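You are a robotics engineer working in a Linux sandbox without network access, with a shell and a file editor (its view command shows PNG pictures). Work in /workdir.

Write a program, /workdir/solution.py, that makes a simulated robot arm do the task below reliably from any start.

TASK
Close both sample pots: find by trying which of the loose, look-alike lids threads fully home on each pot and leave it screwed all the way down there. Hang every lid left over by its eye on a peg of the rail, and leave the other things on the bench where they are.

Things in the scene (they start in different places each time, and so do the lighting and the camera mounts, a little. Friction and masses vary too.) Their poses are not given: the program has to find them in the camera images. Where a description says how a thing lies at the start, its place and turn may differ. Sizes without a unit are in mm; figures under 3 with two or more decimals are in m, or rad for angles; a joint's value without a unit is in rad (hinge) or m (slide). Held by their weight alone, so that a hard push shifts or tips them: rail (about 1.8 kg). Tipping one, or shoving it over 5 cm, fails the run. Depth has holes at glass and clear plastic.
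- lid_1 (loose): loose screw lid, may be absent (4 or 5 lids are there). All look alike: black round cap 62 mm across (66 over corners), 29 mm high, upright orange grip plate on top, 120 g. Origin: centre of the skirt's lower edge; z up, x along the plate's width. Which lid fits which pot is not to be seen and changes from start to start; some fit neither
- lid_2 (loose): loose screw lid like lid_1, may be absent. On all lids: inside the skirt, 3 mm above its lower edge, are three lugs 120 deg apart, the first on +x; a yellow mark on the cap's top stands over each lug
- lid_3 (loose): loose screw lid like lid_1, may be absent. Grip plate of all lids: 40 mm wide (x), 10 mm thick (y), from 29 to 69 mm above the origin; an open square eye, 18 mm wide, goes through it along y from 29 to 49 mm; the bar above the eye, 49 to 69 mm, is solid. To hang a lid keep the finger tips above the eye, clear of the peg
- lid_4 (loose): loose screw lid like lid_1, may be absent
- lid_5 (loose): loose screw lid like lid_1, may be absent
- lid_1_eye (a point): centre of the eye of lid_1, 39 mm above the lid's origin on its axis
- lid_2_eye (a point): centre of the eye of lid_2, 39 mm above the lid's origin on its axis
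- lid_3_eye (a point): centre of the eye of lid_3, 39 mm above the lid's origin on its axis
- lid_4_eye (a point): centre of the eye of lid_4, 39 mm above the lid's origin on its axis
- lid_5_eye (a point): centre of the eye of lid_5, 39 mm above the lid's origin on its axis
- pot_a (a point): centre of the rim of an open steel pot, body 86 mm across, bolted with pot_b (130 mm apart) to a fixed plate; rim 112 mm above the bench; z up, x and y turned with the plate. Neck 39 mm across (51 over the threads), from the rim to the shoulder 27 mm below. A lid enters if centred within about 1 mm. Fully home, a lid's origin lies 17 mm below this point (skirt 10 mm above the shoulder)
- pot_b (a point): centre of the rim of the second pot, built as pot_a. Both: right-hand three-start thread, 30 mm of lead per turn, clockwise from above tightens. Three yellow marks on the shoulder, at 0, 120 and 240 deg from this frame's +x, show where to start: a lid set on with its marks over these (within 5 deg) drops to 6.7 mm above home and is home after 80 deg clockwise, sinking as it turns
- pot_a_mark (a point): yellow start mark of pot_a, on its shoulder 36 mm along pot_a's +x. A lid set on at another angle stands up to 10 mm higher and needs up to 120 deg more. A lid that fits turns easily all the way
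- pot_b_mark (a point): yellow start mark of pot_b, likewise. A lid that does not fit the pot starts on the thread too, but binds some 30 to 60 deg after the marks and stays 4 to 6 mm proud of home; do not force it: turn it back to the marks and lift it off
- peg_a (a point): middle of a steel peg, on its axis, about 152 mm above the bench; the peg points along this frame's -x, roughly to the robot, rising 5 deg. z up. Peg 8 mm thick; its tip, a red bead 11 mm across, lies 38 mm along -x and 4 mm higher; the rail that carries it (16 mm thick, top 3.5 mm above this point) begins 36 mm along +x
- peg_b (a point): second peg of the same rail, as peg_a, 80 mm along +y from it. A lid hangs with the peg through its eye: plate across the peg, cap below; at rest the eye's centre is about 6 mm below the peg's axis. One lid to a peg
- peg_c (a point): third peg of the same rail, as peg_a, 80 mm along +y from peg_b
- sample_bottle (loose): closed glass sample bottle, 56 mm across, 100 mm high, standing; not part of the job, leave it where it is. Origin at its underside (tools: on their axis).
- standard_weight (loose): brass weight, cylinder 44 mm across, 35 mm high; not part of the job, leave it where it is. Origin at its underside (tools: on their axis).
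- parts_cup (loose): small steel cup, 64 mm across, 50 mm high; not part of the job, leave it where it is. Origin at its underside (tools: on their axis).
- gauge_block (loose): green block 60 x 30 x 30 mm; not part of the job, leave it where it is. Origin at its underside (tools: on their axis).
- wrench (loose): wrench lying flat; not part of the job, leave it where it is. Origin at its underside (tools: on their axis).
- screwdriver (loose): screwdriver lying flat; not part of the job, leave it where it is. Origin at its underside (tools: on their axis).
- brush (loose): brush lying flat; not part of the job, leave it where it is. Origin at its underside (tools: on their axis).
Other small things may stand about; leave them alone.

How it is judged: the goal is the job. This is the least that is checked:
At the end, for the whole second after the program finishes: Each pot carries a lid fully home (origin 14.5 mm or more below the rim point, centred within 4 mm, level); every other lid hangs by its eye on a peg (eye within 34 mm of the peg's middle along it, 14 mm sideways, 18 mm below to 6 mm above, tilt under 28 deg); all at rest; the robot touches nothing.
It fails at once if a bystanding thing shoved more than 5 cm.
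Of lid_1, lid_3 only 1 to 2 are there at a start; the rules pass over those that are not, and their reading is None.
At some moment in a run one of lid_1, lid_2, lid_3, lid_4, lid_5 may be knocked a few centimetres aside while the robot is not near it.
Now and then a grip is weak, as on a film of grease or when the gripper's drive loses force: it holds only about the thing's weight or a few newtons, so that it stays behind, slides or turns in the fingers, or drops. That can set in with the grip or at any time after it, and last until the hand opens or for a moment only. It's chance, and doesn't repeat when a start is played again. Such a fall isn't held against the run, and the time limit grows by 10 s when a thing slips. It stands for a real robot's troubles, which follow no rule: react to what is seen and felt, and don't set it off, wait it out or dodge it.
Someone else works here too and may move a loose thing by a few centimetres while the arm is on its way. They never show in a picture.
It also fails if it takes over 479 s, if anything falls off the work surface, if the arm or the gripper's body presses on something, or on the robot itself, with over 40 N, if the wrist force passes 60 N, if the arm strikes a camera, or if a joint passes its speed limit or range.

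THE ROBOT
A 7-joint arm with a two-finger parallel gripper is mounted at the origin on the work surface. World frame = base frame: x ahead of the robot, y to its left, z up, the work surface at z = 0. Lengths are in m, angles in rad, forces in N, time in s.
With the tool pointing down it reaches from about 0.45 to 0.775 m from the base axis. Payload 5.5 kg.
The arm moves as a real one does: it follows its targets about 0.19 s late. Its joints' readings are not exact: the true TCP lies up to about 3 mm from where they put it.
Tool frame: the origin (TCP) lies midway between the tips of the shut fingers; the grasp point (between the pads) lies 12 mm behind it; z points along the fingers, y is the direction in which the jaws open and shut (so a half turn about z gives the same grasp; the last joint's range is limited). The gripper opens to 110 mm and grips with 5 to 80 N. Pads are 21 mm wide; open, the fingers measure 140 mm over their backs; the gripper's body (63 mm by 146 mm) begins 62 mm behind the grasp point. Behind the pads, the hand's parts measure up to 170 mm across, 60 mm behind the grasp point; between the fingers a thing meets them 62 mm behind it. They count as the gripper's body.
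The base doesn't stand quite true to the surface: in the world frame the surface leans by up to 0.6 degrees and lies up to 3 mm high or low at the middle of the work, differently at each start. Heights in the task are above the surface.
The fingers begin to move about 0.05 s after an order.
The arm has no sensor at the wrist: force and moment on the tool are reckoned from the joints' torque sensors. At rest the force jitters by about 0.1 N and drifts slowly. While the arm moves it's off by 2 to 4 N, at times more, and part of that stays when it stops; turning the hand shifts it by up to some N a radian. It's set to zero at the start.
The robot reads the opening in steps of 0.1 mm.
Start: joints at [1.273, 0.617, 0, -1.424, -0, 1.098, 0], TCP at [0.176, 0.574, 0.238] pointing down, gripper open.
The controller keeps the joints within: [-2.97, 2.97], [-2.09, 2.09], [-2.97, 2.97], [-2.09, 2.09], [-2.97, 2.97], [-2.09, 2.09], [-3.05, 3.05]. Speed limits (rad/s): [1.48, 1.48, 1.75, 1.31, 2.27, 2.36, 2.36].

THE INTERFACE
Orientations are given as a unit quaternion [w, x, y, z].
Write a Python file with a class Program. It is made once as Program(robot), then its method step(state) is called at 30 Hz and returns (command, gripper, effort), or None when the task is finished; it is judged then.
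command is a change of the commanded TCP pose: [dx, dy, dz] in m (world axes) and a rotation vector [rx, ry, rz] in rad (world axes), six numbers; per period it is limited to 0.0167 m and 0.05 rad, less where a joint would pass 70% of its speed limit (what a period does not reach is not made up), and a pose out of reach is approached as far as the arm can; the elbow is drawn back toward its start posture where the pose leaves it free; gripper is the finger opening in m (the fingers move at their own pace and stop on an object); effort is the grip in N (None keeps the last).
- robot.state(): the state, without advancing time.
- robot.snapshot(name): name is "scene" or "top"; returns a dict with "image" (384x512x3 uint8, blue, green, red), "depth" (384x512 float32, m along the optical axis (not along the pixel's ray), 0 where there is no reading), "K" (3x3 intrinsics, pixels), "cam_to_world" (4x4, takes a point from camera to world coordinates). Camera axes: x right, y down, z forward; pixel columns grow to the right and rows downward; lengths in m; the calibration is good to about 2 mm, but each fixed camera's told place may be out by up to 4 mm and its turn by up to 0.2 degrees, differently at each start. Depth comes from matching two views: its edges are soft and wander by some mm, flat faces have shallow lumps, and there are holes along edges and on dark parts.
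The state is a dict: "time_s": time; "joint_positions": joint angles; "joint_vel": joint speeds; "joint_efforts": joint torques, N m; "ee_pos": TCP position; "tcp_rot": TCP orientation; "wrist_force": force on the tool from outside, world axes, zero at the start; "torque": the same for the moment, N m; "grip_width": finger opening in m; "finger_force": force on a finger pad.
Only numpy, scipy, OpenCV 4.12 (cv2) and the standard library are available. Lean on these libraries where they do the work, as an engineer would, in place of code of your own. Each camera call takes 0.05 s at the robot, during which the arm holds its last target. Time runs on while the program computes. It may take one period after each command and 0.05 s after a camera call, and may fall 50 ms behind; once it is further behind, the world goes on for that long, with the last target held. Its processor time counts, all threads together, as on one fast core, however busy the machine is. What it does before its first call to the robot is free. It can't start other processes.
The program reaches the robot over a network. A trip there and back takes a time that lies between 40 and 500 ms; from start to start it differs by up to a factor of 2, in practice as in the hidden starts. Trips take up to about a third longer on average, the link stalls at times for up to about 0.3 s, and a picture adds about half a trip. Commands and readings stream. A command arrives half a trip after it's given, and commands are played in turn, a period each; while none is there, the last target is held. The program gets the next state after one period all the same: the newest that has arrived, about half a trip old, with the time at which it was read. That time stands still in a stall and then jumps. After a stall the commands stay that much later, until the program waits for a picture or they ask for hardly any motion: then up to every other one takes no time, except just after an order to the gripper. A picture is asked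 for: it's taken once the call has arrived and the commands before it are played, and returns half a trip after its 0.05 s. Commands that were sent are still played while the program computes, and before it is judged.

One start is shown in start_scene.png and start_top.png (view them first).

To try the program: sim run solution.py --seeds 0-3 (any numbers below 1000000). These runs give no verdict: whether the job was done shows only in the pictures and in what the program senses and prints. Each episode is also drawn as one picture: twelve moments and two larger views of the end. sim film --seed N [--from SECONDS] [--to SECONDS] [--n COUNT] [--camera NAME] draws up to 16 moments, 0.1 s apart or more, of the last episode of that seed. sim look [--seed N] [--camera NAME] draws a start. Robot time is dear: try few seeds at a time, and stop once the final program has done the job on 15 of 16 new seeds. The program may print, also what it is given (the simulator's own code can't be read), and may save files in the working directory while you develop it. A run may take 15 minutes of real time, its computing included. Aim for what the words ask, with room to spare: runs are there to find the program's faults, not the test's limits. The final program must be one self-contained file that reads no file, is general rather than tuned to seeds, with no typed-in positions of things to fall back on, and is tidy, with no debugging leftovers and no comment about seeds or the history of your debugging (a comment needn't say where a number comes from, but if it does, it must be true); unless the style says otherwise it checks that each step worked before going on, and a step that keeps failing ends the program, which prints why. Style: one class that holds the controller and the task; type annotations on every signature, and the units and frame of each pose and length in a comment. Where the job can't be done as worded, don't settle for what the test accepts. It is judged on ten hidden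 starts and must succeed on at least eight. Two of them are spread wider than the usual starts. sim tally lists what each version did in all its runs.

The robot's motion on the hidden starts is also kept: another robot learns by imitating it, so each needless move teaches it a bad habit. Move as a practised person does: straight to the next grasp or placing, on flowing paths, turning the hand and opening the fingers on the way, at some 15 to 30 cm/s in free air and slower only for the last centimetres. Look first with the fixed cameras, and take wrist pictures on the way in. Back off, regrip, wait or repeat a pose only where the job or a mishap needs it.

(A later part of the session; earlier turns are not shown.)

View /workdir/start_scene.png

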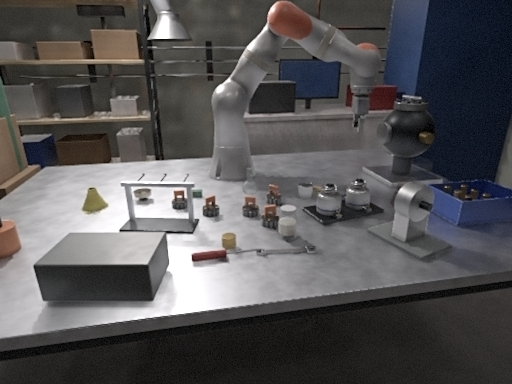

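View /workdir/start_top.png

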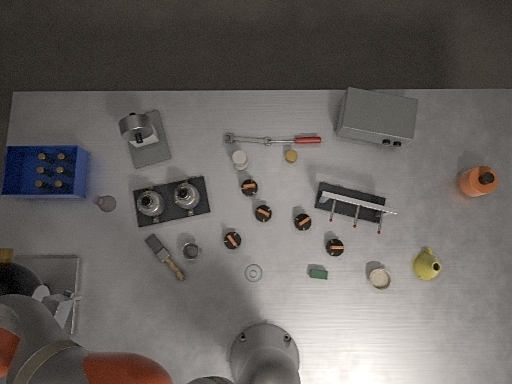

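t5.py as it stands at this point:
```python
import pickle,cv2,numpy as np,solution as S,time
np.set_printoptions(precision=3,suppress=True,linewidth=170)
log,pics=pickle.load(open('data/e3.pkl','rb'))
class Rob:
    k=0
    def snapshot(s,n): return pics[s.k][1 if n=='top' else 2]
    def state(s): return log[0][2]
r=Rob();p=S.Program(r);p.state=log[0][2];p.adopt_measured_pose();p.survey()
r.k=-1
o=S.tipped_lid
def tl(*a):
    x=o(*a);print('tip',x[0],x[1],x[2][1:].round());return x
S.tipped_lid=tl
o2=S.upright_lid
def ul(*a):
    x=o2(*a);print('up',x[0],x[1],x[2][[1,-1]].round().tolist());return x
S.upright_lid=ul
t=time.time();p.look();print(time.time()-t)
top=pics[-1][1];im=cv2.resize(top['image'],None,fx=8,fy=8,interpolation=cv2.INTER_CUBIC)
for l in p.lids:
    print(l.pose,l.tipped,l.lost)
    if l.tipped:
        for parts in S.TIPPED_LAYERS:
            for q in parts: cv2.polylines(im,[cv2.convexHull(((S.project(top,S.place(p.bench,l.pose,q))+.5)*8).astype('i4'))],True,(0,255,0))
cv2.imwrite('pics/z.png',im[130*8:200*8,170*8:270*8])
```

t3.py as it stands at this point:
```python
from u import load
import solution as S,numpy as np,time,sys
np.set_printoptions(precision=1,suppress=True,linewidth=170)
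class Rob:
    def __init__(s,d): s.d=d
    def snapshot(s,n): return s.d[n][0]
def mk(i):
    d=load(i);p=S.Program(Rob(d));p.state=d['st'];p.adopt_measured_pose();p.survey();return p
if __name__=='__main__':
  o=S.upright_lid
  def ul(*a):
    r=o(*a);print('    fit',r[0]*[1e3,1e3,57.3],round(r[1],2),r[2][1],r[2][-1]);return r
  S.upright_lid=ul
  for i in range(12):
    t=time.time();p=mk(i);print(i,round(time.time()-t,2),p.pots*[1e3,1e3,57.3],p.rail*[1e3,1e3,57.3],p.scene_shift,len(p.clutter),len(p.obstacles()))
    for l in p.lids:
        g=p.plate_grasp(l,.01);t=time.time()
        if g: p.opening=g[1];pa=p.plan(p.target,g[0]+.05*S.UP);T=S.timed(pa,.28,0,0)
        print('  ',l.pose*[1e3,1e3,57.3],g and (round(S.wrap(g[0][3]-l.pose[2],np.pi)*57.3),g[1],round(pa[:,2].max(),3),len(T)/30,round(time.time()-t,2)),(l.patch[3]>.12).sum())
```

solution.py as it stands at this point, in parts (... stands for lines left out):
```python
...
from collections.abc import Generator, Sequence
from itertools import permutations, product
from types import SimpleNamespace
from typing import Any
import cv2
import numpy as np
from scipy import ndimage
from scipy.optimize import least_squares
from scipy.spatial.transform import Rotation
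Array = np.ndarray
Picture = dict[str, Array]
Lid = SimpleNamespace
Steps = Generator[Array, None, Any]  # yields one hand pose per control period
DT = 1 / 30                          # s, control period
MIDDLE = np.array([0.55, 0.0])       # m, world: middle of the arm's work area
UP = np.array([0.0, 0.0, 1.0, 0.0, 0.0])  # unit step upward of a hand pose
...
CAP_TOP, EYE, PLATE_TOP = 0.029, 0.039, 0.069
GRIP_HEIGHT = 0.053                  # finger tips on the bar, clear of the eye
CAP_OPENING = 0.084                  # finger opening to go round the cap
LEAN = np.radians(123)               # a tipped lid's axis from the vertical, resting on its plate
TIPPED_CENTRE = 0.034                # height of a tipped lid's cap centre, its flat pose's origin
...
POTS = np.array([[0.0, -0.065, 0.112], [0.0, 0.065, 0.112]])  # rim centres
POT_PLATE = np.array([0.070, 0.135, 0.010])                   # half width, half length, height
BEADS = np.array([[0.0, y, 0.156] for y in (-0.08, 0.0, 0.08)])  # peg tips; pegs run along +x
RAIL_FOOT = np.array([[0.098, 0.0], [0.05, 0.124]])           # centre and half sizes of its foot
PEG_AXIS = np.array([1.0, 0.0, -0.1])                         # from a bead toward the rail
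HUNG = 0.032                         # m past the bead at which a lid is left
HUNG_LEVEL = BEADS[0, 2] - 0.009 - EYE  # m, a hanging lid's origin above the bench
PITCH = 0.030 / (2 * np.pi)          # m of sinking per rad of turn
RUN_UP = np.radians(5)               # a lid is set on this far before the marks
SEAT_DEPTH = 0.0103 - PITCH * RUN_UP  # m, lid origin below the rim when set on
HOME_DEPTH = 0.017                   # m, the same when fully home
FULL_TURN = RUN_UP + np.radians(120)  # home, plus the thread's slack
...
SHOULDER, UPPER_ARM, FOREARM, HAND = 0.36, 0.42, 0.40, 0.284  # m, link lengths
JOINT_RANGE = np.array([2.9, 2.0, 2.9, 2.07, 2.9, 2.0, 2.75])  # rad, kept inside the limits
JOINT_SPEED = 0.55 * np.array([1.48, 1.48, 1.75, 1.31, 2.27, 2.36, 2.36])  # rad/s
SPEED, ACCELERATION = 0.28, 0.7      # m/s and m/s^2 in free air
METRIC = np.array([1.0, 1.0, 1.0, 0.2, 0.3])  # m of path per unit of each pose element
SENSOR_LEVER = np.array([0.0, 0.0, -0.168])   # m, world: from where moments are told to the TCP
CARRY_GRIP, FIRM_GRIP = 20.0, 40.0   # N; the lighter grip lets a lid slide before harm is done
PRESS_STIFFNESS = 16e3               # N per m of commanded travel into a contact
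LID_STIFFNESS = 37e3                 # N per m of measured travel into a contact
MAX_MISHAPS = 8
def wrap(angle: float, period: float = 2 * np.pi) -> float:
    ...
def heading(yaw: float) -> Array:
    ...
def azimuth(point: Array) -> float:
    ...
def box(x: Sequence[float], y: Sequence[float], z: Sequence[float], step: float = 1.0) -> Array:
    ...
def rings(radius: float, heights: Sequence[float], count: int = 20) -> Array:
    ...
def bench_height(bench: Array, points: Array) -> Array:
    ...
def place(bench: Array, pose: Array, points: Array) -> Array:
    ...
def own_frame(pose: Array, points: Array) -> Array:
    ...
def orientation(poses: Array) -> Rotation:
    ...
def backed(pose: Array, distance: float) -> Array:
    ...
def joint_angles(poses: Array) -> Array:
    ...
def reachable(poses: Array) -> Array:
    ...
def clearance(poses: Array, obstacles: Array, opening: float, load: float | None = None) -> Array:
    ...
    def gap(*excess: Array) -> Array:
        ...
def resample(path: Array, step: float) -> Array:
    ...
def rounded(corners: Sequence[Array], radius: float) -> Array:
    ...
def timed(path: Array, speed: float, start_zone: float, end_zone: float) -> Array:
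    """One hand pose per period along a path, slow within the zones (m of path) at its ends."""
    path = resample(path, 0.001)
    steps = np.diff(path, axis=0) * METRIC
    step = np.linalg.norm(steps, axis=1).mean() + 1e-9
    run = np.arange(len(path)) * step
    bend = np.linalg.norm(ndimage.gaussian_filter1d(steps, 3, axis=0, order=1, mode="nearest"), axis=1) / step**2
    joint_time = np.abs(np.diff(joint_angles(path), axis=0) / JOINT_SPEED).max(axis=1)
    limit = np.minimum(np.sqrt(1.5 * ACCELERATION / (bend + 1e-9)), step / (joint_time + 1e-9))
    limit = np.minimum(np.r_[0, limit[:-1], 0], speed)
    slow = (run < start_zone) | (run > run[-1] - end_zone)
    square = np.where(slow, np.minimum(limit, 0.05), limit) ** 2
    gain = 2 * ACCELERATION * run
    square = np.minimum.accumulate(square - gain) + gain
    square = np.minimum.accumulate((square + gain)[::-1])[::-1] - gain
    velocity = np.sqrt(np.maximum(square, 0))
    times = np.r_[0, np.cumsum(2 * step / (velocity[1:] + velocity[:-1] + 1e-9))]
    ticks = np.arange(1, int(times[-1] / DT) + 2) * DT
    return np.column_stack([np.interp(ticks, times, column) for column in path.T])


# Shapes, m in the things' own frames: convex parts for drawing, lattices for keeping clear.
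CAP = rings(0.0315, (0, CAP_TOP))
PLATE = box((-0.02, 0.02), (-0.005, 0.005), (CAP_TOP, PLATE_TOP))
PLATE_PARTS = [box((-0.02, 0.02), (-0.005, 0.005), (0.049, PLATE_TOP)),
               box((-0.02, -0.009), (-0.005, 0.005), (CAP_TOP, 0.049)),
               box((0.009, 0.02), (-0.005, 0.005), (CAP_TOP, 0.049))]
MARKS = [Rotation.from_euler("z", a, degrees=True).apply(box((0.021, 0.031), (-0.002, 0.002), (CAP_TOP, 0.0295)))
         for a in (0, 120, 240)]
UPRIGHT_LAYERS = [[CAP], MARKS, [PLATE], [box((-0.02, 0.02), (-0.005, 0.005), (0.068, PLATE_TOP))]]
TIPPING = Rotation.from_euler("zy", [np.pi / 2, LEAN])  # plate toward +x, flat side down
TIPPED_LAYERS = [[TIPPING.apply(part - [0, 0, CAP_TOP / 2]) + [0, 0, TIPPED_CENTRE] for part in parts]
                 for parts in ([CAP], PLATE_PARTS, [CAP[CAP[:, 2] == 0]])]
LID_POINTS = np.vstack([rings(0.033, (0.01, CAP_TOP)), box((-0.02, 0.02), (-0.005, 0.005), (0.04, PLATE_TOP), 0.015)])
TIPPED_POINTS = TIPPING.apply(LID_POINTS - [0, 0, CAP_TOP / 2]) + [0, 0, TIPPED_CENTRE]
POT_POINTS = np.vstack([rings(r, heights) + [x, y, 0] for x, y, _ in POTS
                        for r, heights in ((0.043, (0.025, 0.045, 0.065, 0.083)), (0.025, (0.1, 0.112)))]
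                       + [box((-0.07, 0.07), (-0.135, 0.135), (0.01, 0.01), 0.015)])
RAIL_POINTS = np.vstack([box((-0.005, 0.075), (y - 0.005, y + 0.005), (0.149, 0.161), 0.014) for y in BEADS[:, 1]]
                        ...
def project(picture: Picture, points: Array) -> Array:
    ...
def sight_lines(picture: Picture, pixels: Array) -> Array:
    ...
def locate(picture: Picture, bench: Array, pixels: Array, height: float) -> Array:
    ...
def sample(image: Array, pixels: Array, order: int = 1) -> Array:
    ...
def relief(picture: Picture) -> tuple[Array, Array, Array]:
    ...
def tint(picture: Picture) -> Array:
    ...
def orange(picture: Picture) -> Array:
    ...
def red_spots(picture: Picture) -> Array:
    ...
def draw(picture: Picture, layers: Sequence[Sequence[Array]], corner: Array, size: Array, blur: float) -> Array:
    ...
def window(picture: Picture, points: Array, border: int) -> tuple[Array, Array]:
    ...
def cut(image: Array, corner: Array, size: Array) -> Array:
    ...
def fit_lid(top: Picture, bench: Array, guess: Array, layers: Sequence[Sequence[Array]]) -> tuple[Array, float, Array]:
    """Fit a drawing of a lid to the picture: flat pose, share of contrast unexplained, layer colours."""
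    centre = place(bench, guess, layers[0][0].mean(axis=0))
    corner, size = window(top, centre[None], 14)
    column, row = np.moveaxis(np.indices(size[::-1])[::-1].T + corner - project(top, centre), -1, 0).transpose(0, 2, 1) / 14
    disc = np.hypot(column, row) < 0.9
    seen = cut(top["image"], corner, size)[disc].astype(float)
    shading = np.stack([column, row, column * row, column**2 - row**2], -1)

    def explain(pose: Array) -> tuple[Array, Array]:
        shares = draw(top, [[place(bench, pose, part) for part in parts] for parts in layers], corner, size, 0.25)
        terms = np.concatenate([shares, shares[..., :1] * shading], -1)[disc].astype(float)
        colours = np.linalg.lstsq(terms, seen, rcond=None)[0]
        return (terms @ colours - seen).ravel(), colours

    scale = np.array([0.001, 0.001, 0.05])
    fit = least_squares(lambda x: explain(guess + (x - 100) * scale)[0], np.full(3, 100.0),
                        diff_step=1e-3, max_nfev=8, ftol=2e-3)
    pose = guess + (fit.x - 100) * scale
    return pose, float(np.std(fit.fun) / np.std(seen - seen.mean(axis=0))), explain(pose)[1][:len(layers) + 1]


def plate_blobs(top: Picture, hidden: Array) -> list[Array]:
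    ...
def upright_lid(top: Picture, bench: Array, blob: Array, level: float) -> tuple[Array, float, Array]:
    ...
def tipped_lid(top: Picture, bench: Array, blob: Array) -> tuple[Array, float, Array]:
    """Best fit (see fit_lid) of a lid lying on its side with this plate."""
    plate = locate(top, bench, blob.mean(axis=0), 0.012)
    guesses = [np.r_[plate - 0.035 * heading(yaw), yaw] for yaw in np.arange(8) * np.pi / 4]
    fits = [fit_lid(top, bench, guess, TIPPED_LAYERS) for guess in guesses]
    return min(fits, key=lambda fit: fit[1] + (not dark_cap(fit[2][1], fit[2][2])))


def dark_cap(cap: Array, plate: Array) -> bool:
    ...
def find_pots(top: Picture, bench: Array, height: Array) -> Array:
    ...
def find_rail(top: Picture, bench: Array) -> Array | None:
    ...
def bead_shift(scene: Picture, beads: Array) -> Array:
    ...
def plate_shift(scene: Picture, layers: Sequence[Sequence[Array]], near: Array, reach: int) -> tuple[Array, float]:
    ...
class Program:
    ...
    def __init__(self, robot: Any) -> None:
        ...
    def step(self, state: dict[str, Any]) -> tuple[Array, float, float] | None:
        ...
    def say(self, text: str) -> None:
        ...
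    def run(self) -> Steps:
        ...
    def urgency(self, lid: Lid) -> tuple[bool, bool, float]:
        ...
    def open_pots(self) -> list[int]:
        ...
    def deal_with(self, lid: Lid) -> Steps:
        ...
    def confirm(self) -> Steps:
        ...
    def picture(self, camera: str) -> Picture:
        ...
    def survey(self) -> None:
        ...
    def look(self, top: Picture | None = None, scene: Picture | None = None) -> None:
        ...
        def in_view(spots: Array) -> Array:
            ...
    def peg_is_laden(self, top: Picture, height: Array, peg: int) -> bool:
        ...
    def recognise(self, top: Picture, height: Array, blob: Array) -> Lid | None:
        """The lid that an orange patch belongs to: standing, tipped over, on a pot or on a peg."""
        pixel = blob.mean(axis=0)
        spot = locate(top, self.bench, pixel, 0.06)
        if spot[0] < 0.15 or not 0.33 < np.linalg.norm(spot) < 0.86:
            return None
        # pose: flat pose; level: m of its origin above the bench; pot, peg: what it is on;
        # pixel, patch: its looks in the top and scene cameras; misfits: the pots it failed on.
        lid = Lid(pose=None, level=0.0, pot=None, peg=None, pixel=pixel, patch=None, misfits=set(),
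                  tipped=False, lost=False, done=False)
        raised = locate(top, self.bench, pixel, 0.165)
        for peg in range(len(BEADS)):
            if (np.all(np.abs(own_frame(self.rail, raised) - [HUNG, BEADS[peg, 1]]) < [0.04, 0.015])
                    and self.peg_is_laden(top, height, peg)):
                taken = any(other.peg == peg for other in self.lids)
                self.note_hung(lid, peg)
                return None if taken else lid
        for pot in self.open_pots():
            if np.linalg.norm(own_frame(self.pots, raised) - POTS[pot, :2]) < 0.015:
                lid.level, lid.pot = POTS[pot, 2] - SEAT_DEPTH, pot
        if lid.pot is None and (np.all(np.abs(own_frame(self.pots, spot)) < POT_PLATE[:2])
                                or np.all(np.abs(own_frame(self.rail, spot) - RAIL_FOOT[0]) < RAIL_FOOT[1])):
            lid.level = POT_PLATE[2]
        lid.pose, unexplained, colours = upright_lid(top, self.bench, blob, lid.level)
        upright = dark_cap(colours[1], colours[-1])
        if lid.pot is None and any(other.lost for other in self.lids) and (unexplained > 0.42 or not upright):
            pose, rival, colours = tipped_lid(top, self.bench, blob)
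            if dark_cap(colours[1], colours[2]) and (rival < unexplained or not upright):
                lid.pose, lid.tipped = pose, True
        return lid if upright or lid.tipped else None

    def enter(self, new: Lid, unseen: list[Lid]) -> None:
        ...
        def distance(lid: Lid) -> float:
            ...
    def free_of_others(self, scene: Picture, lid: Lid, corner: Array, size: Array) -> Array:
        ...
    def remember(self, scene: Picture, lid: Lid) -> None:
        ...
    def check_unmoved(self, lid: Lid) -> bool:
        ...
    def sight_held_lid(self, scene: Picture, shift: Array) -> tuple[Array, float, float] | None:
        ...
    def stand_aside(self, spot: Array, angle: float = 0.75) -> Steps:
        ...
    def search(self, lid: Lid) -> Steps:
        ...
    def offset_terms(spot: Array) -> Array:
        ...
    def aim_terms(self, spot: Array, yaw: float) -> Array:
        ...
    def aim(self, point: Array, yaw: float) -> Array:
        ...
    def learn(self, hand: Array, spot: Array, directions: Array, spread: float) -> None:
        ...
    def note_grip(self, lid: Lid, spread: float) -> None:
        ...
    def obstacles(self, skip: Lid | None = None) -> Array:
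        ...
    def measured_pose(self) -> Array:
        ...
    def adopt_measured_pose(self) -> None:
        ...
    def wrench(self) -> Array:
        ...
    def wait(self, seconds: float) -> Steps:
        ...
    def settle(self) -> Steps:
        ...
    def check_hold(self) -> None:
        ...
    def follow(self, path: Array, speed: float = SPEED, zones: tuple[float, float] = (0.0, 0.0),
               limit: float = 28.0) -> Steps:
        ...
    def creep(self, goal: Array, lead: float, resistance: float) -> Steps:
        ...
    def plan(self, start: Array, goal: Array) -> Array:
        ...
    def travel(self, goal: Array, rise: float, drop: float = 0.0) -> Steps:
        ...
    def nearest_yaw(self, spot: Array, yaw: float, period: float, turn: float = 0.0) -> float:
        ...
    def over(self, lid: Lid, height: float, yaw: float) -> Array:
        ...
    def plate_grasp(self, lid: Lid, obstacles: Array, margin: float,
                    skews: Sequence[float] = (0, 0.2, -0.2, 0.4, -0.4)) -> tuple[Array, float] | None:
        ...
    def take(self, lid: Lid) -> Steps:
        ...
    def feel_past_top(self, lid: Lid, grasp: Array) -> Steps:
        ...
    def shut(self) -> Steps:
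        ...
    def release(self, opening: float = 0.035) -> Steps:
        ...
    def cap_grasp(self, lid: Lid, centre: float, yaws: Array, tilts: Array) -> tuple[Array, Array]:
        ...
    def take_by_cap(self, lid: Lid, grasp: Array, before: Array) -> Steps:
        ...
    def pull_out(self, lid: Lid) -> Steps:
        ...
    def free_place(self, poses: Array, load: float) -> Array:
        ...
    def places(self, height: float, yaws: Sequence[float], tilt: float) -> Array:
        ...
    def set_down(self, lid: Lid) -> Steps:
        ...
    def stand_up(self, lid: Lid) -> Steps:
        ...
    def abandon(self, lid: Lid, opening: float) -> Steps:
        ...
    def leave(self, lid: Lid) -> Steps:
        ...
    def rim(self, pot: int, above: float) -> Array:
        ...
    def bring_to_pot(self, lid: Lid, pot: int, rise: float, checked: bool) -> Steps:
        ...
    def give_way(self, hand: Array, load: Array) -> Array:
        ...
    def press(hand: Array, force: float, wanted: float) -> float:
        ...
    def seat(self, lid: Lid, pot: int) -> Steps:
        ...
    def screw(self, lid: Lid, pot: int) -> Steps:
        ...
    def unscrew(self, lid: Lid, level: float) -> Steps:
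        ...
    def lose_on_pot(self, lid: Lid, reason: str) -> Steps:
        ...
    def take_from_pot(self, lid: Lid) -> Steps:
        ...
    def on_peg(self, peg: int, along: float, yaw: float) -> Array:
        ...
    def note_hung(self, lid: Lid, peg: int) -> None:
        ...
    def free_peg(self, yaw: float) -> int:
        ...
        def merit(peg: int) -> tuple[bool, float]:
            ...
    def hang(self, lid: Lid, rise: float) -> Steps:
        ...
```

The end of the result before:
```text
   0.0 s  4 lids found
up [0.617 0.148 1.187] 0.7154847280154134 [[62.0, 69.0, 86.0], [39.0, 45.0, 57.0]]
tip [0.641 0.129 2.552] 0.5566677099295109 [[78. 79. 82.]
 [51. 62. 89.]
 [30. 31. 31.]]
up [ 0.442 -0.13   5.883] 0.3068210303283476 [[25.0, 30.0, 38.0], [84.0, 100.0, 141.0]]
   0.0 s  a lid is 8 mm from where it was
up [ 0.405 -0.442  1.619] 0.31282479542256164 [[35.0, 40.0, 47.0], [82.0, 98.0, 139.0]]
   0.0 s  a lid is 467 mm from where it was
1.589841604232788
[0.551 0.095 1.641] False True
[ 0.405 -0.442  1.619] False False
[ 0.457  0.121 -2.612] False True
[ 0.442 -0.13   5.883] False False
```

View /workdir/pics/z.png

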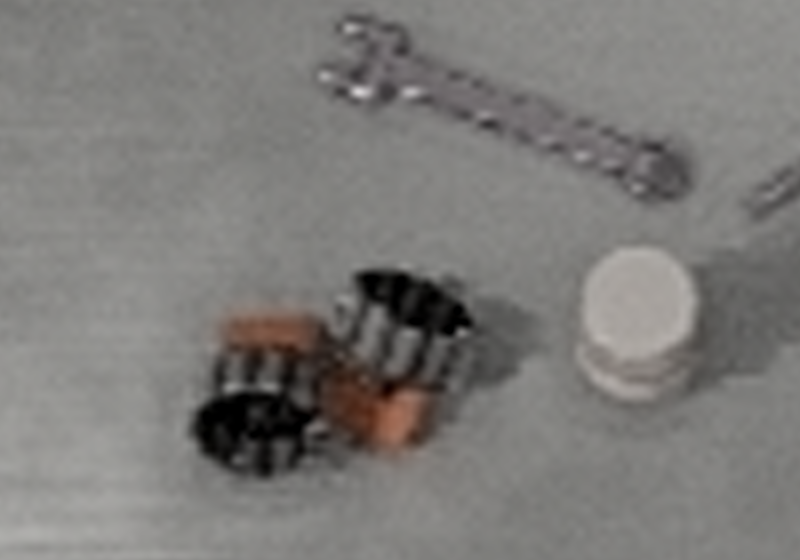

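```bash
cd /workdir; python3 - <<'E'
s=open('solution.py').read()
def rep(a,b):
    global s
    assert s.count(a)==1,(s.count(a),a)
    s=s.replace(a,b)
rep("for parts in ([CAP], PLATE_PARTS, [CAP[CAP[:, 2] == 0]])]","for parts in (PLATE_PARTS, [CAP], [CAP[CAP[:, 2] == 0]])]  # the last is the dark mouth")
rep("(not dark_cap(fit[2][1], fit[2][2]))","(not dark_cap(fit[2][3], fit[2][1]))")
rep("dark_cap(colours[1], colours[2]) and","dark_cap(colours[3], colours[1]) and")
rep("centre = place(bench, guess, layers[0][0].mean(axis=0))\n    corner, size = window(top, centre[None], 14)","points = np.vstack([part for parts in layers for part in parts])\n    centre = place(bench, guess, [*(points.min(axis=0) + points.max(axis=0))[:2] / 2, points[:, 2].mean()])\n    corner, size = window(top, centre[None], 15)")
rep("""    column, row = np.moveaxis(np.indices(size[::-1])[::-1].T + corner - project(top, centre), -1, 0).transpose(0, 2, 1) / 14
""","""    column, row = (np.indices(size[::-1])[::-1] + (corner - project(top, centre))[:, None, None]) / 15
""")
rep("plate - 0.035 * heading(yaw)","plate - 0.032 * heading(yaw)")
open('solution.py','w').write(s)
s=open('t5.py').read()
s=s.replace("t=time.time();","""ob=S.plate_blobs
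def pb(*a):
    out=[]
    for b in ob(*a):
        if b[:,0].mean()<230 and b[:,1].mean()<200: out+=[b[b[:,0]<211],b[b[:,0]>=211]]
        else: out.append(b)
    return out
S.plate_blobs=pb
t=time.time();""")
open('t5.py','w').write(s)
E
python3 t5.py; python3 t3.py 2>&1 | grep -c fit;  python3 t3.py | grep -E "found|fit" | awk '{print $1,$2,$3,$4,$5,$6,$7}' | head -70
```

View /workdir/pics/z.png

```text
   0.0 s  4 lids found
up [0.623 0.176 1.346] 0.6498957220610594 [[46.0, 52.0, 65.0], [40.0, 48.0, 65.0]]
tip [0.606 0.19  0.006] 0.5628834498862931 [[ 62.  77. 110.]
 [ 54.  59.  70.]
 [ 33.  34.  36.]]
   0.0 s  a lid is 110 mm from where it was, tipped over
up [0.612 0.138 1.352] 0.6497674948568337 [[71.0, 78.0, 93.0], [38.0, 45.0, 62.0]]
tip [0.605 0.162 5.033] 0.6169802398551825 [[63. 71. 93.]
 [54. 63. 84.]
 [46. 48. 53.]]
   0.0 s  a lid is 154 mm from where it was, tipped over
up [ 0.442 -0.13   5.883] 0.3067553186837363 [[25.0, 29.0, 38.0], [84.0, 100.0, 141.0]]
   0.0 s  a lid is 8 mm from where it was
up [ 0.405 -0.442  1.619] 0.31855547707926485 [[35.0, 40.0, 47.0], [80.0, 95.0, 135.0]]
   0.0 s  a lid is 467 mm from where it was
2.930391550064087
[0.606 0.19  0.006] True False
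[ 0.405 -0.442  1.619] False False
[0.605 0.162 5.033] True False
[ 0.442 -0.13   5.883] False False
0
Traceback (most recent call last):
  File "/workdir/t3.py", line 15, in <module>
    t=time.time();p=mk(i);print(i,round(time.time()-t,2),p.pots*[1e3,1e3,57.3],p.rail*[1e3,1e3,57.3],p.scene_shift,len(p.clutter),len(p.obstacles()))
                    ~~^^^
  File "/workdir/t3.py", line 8, in mk
    d=load(i);p=S.Program(Rob(d));p.state=d['st'];p.adopt_measured_pose();p.survey();return p
                                                                          ~~~~~~~~^^
  File "/workdir/solution.py", line 595, in survey
    top, scene = self.picture("top"), self.picture("scene")
                 ~~~~~~~~~~~~^^^^^^^
  File "/workdir/solution.py", line 590, in picture
    self.state = self.robot.state()
                 ^^^^^^^^^^^^^^^^
AttributeError: 'Rob' object has no attribute 'state'
```

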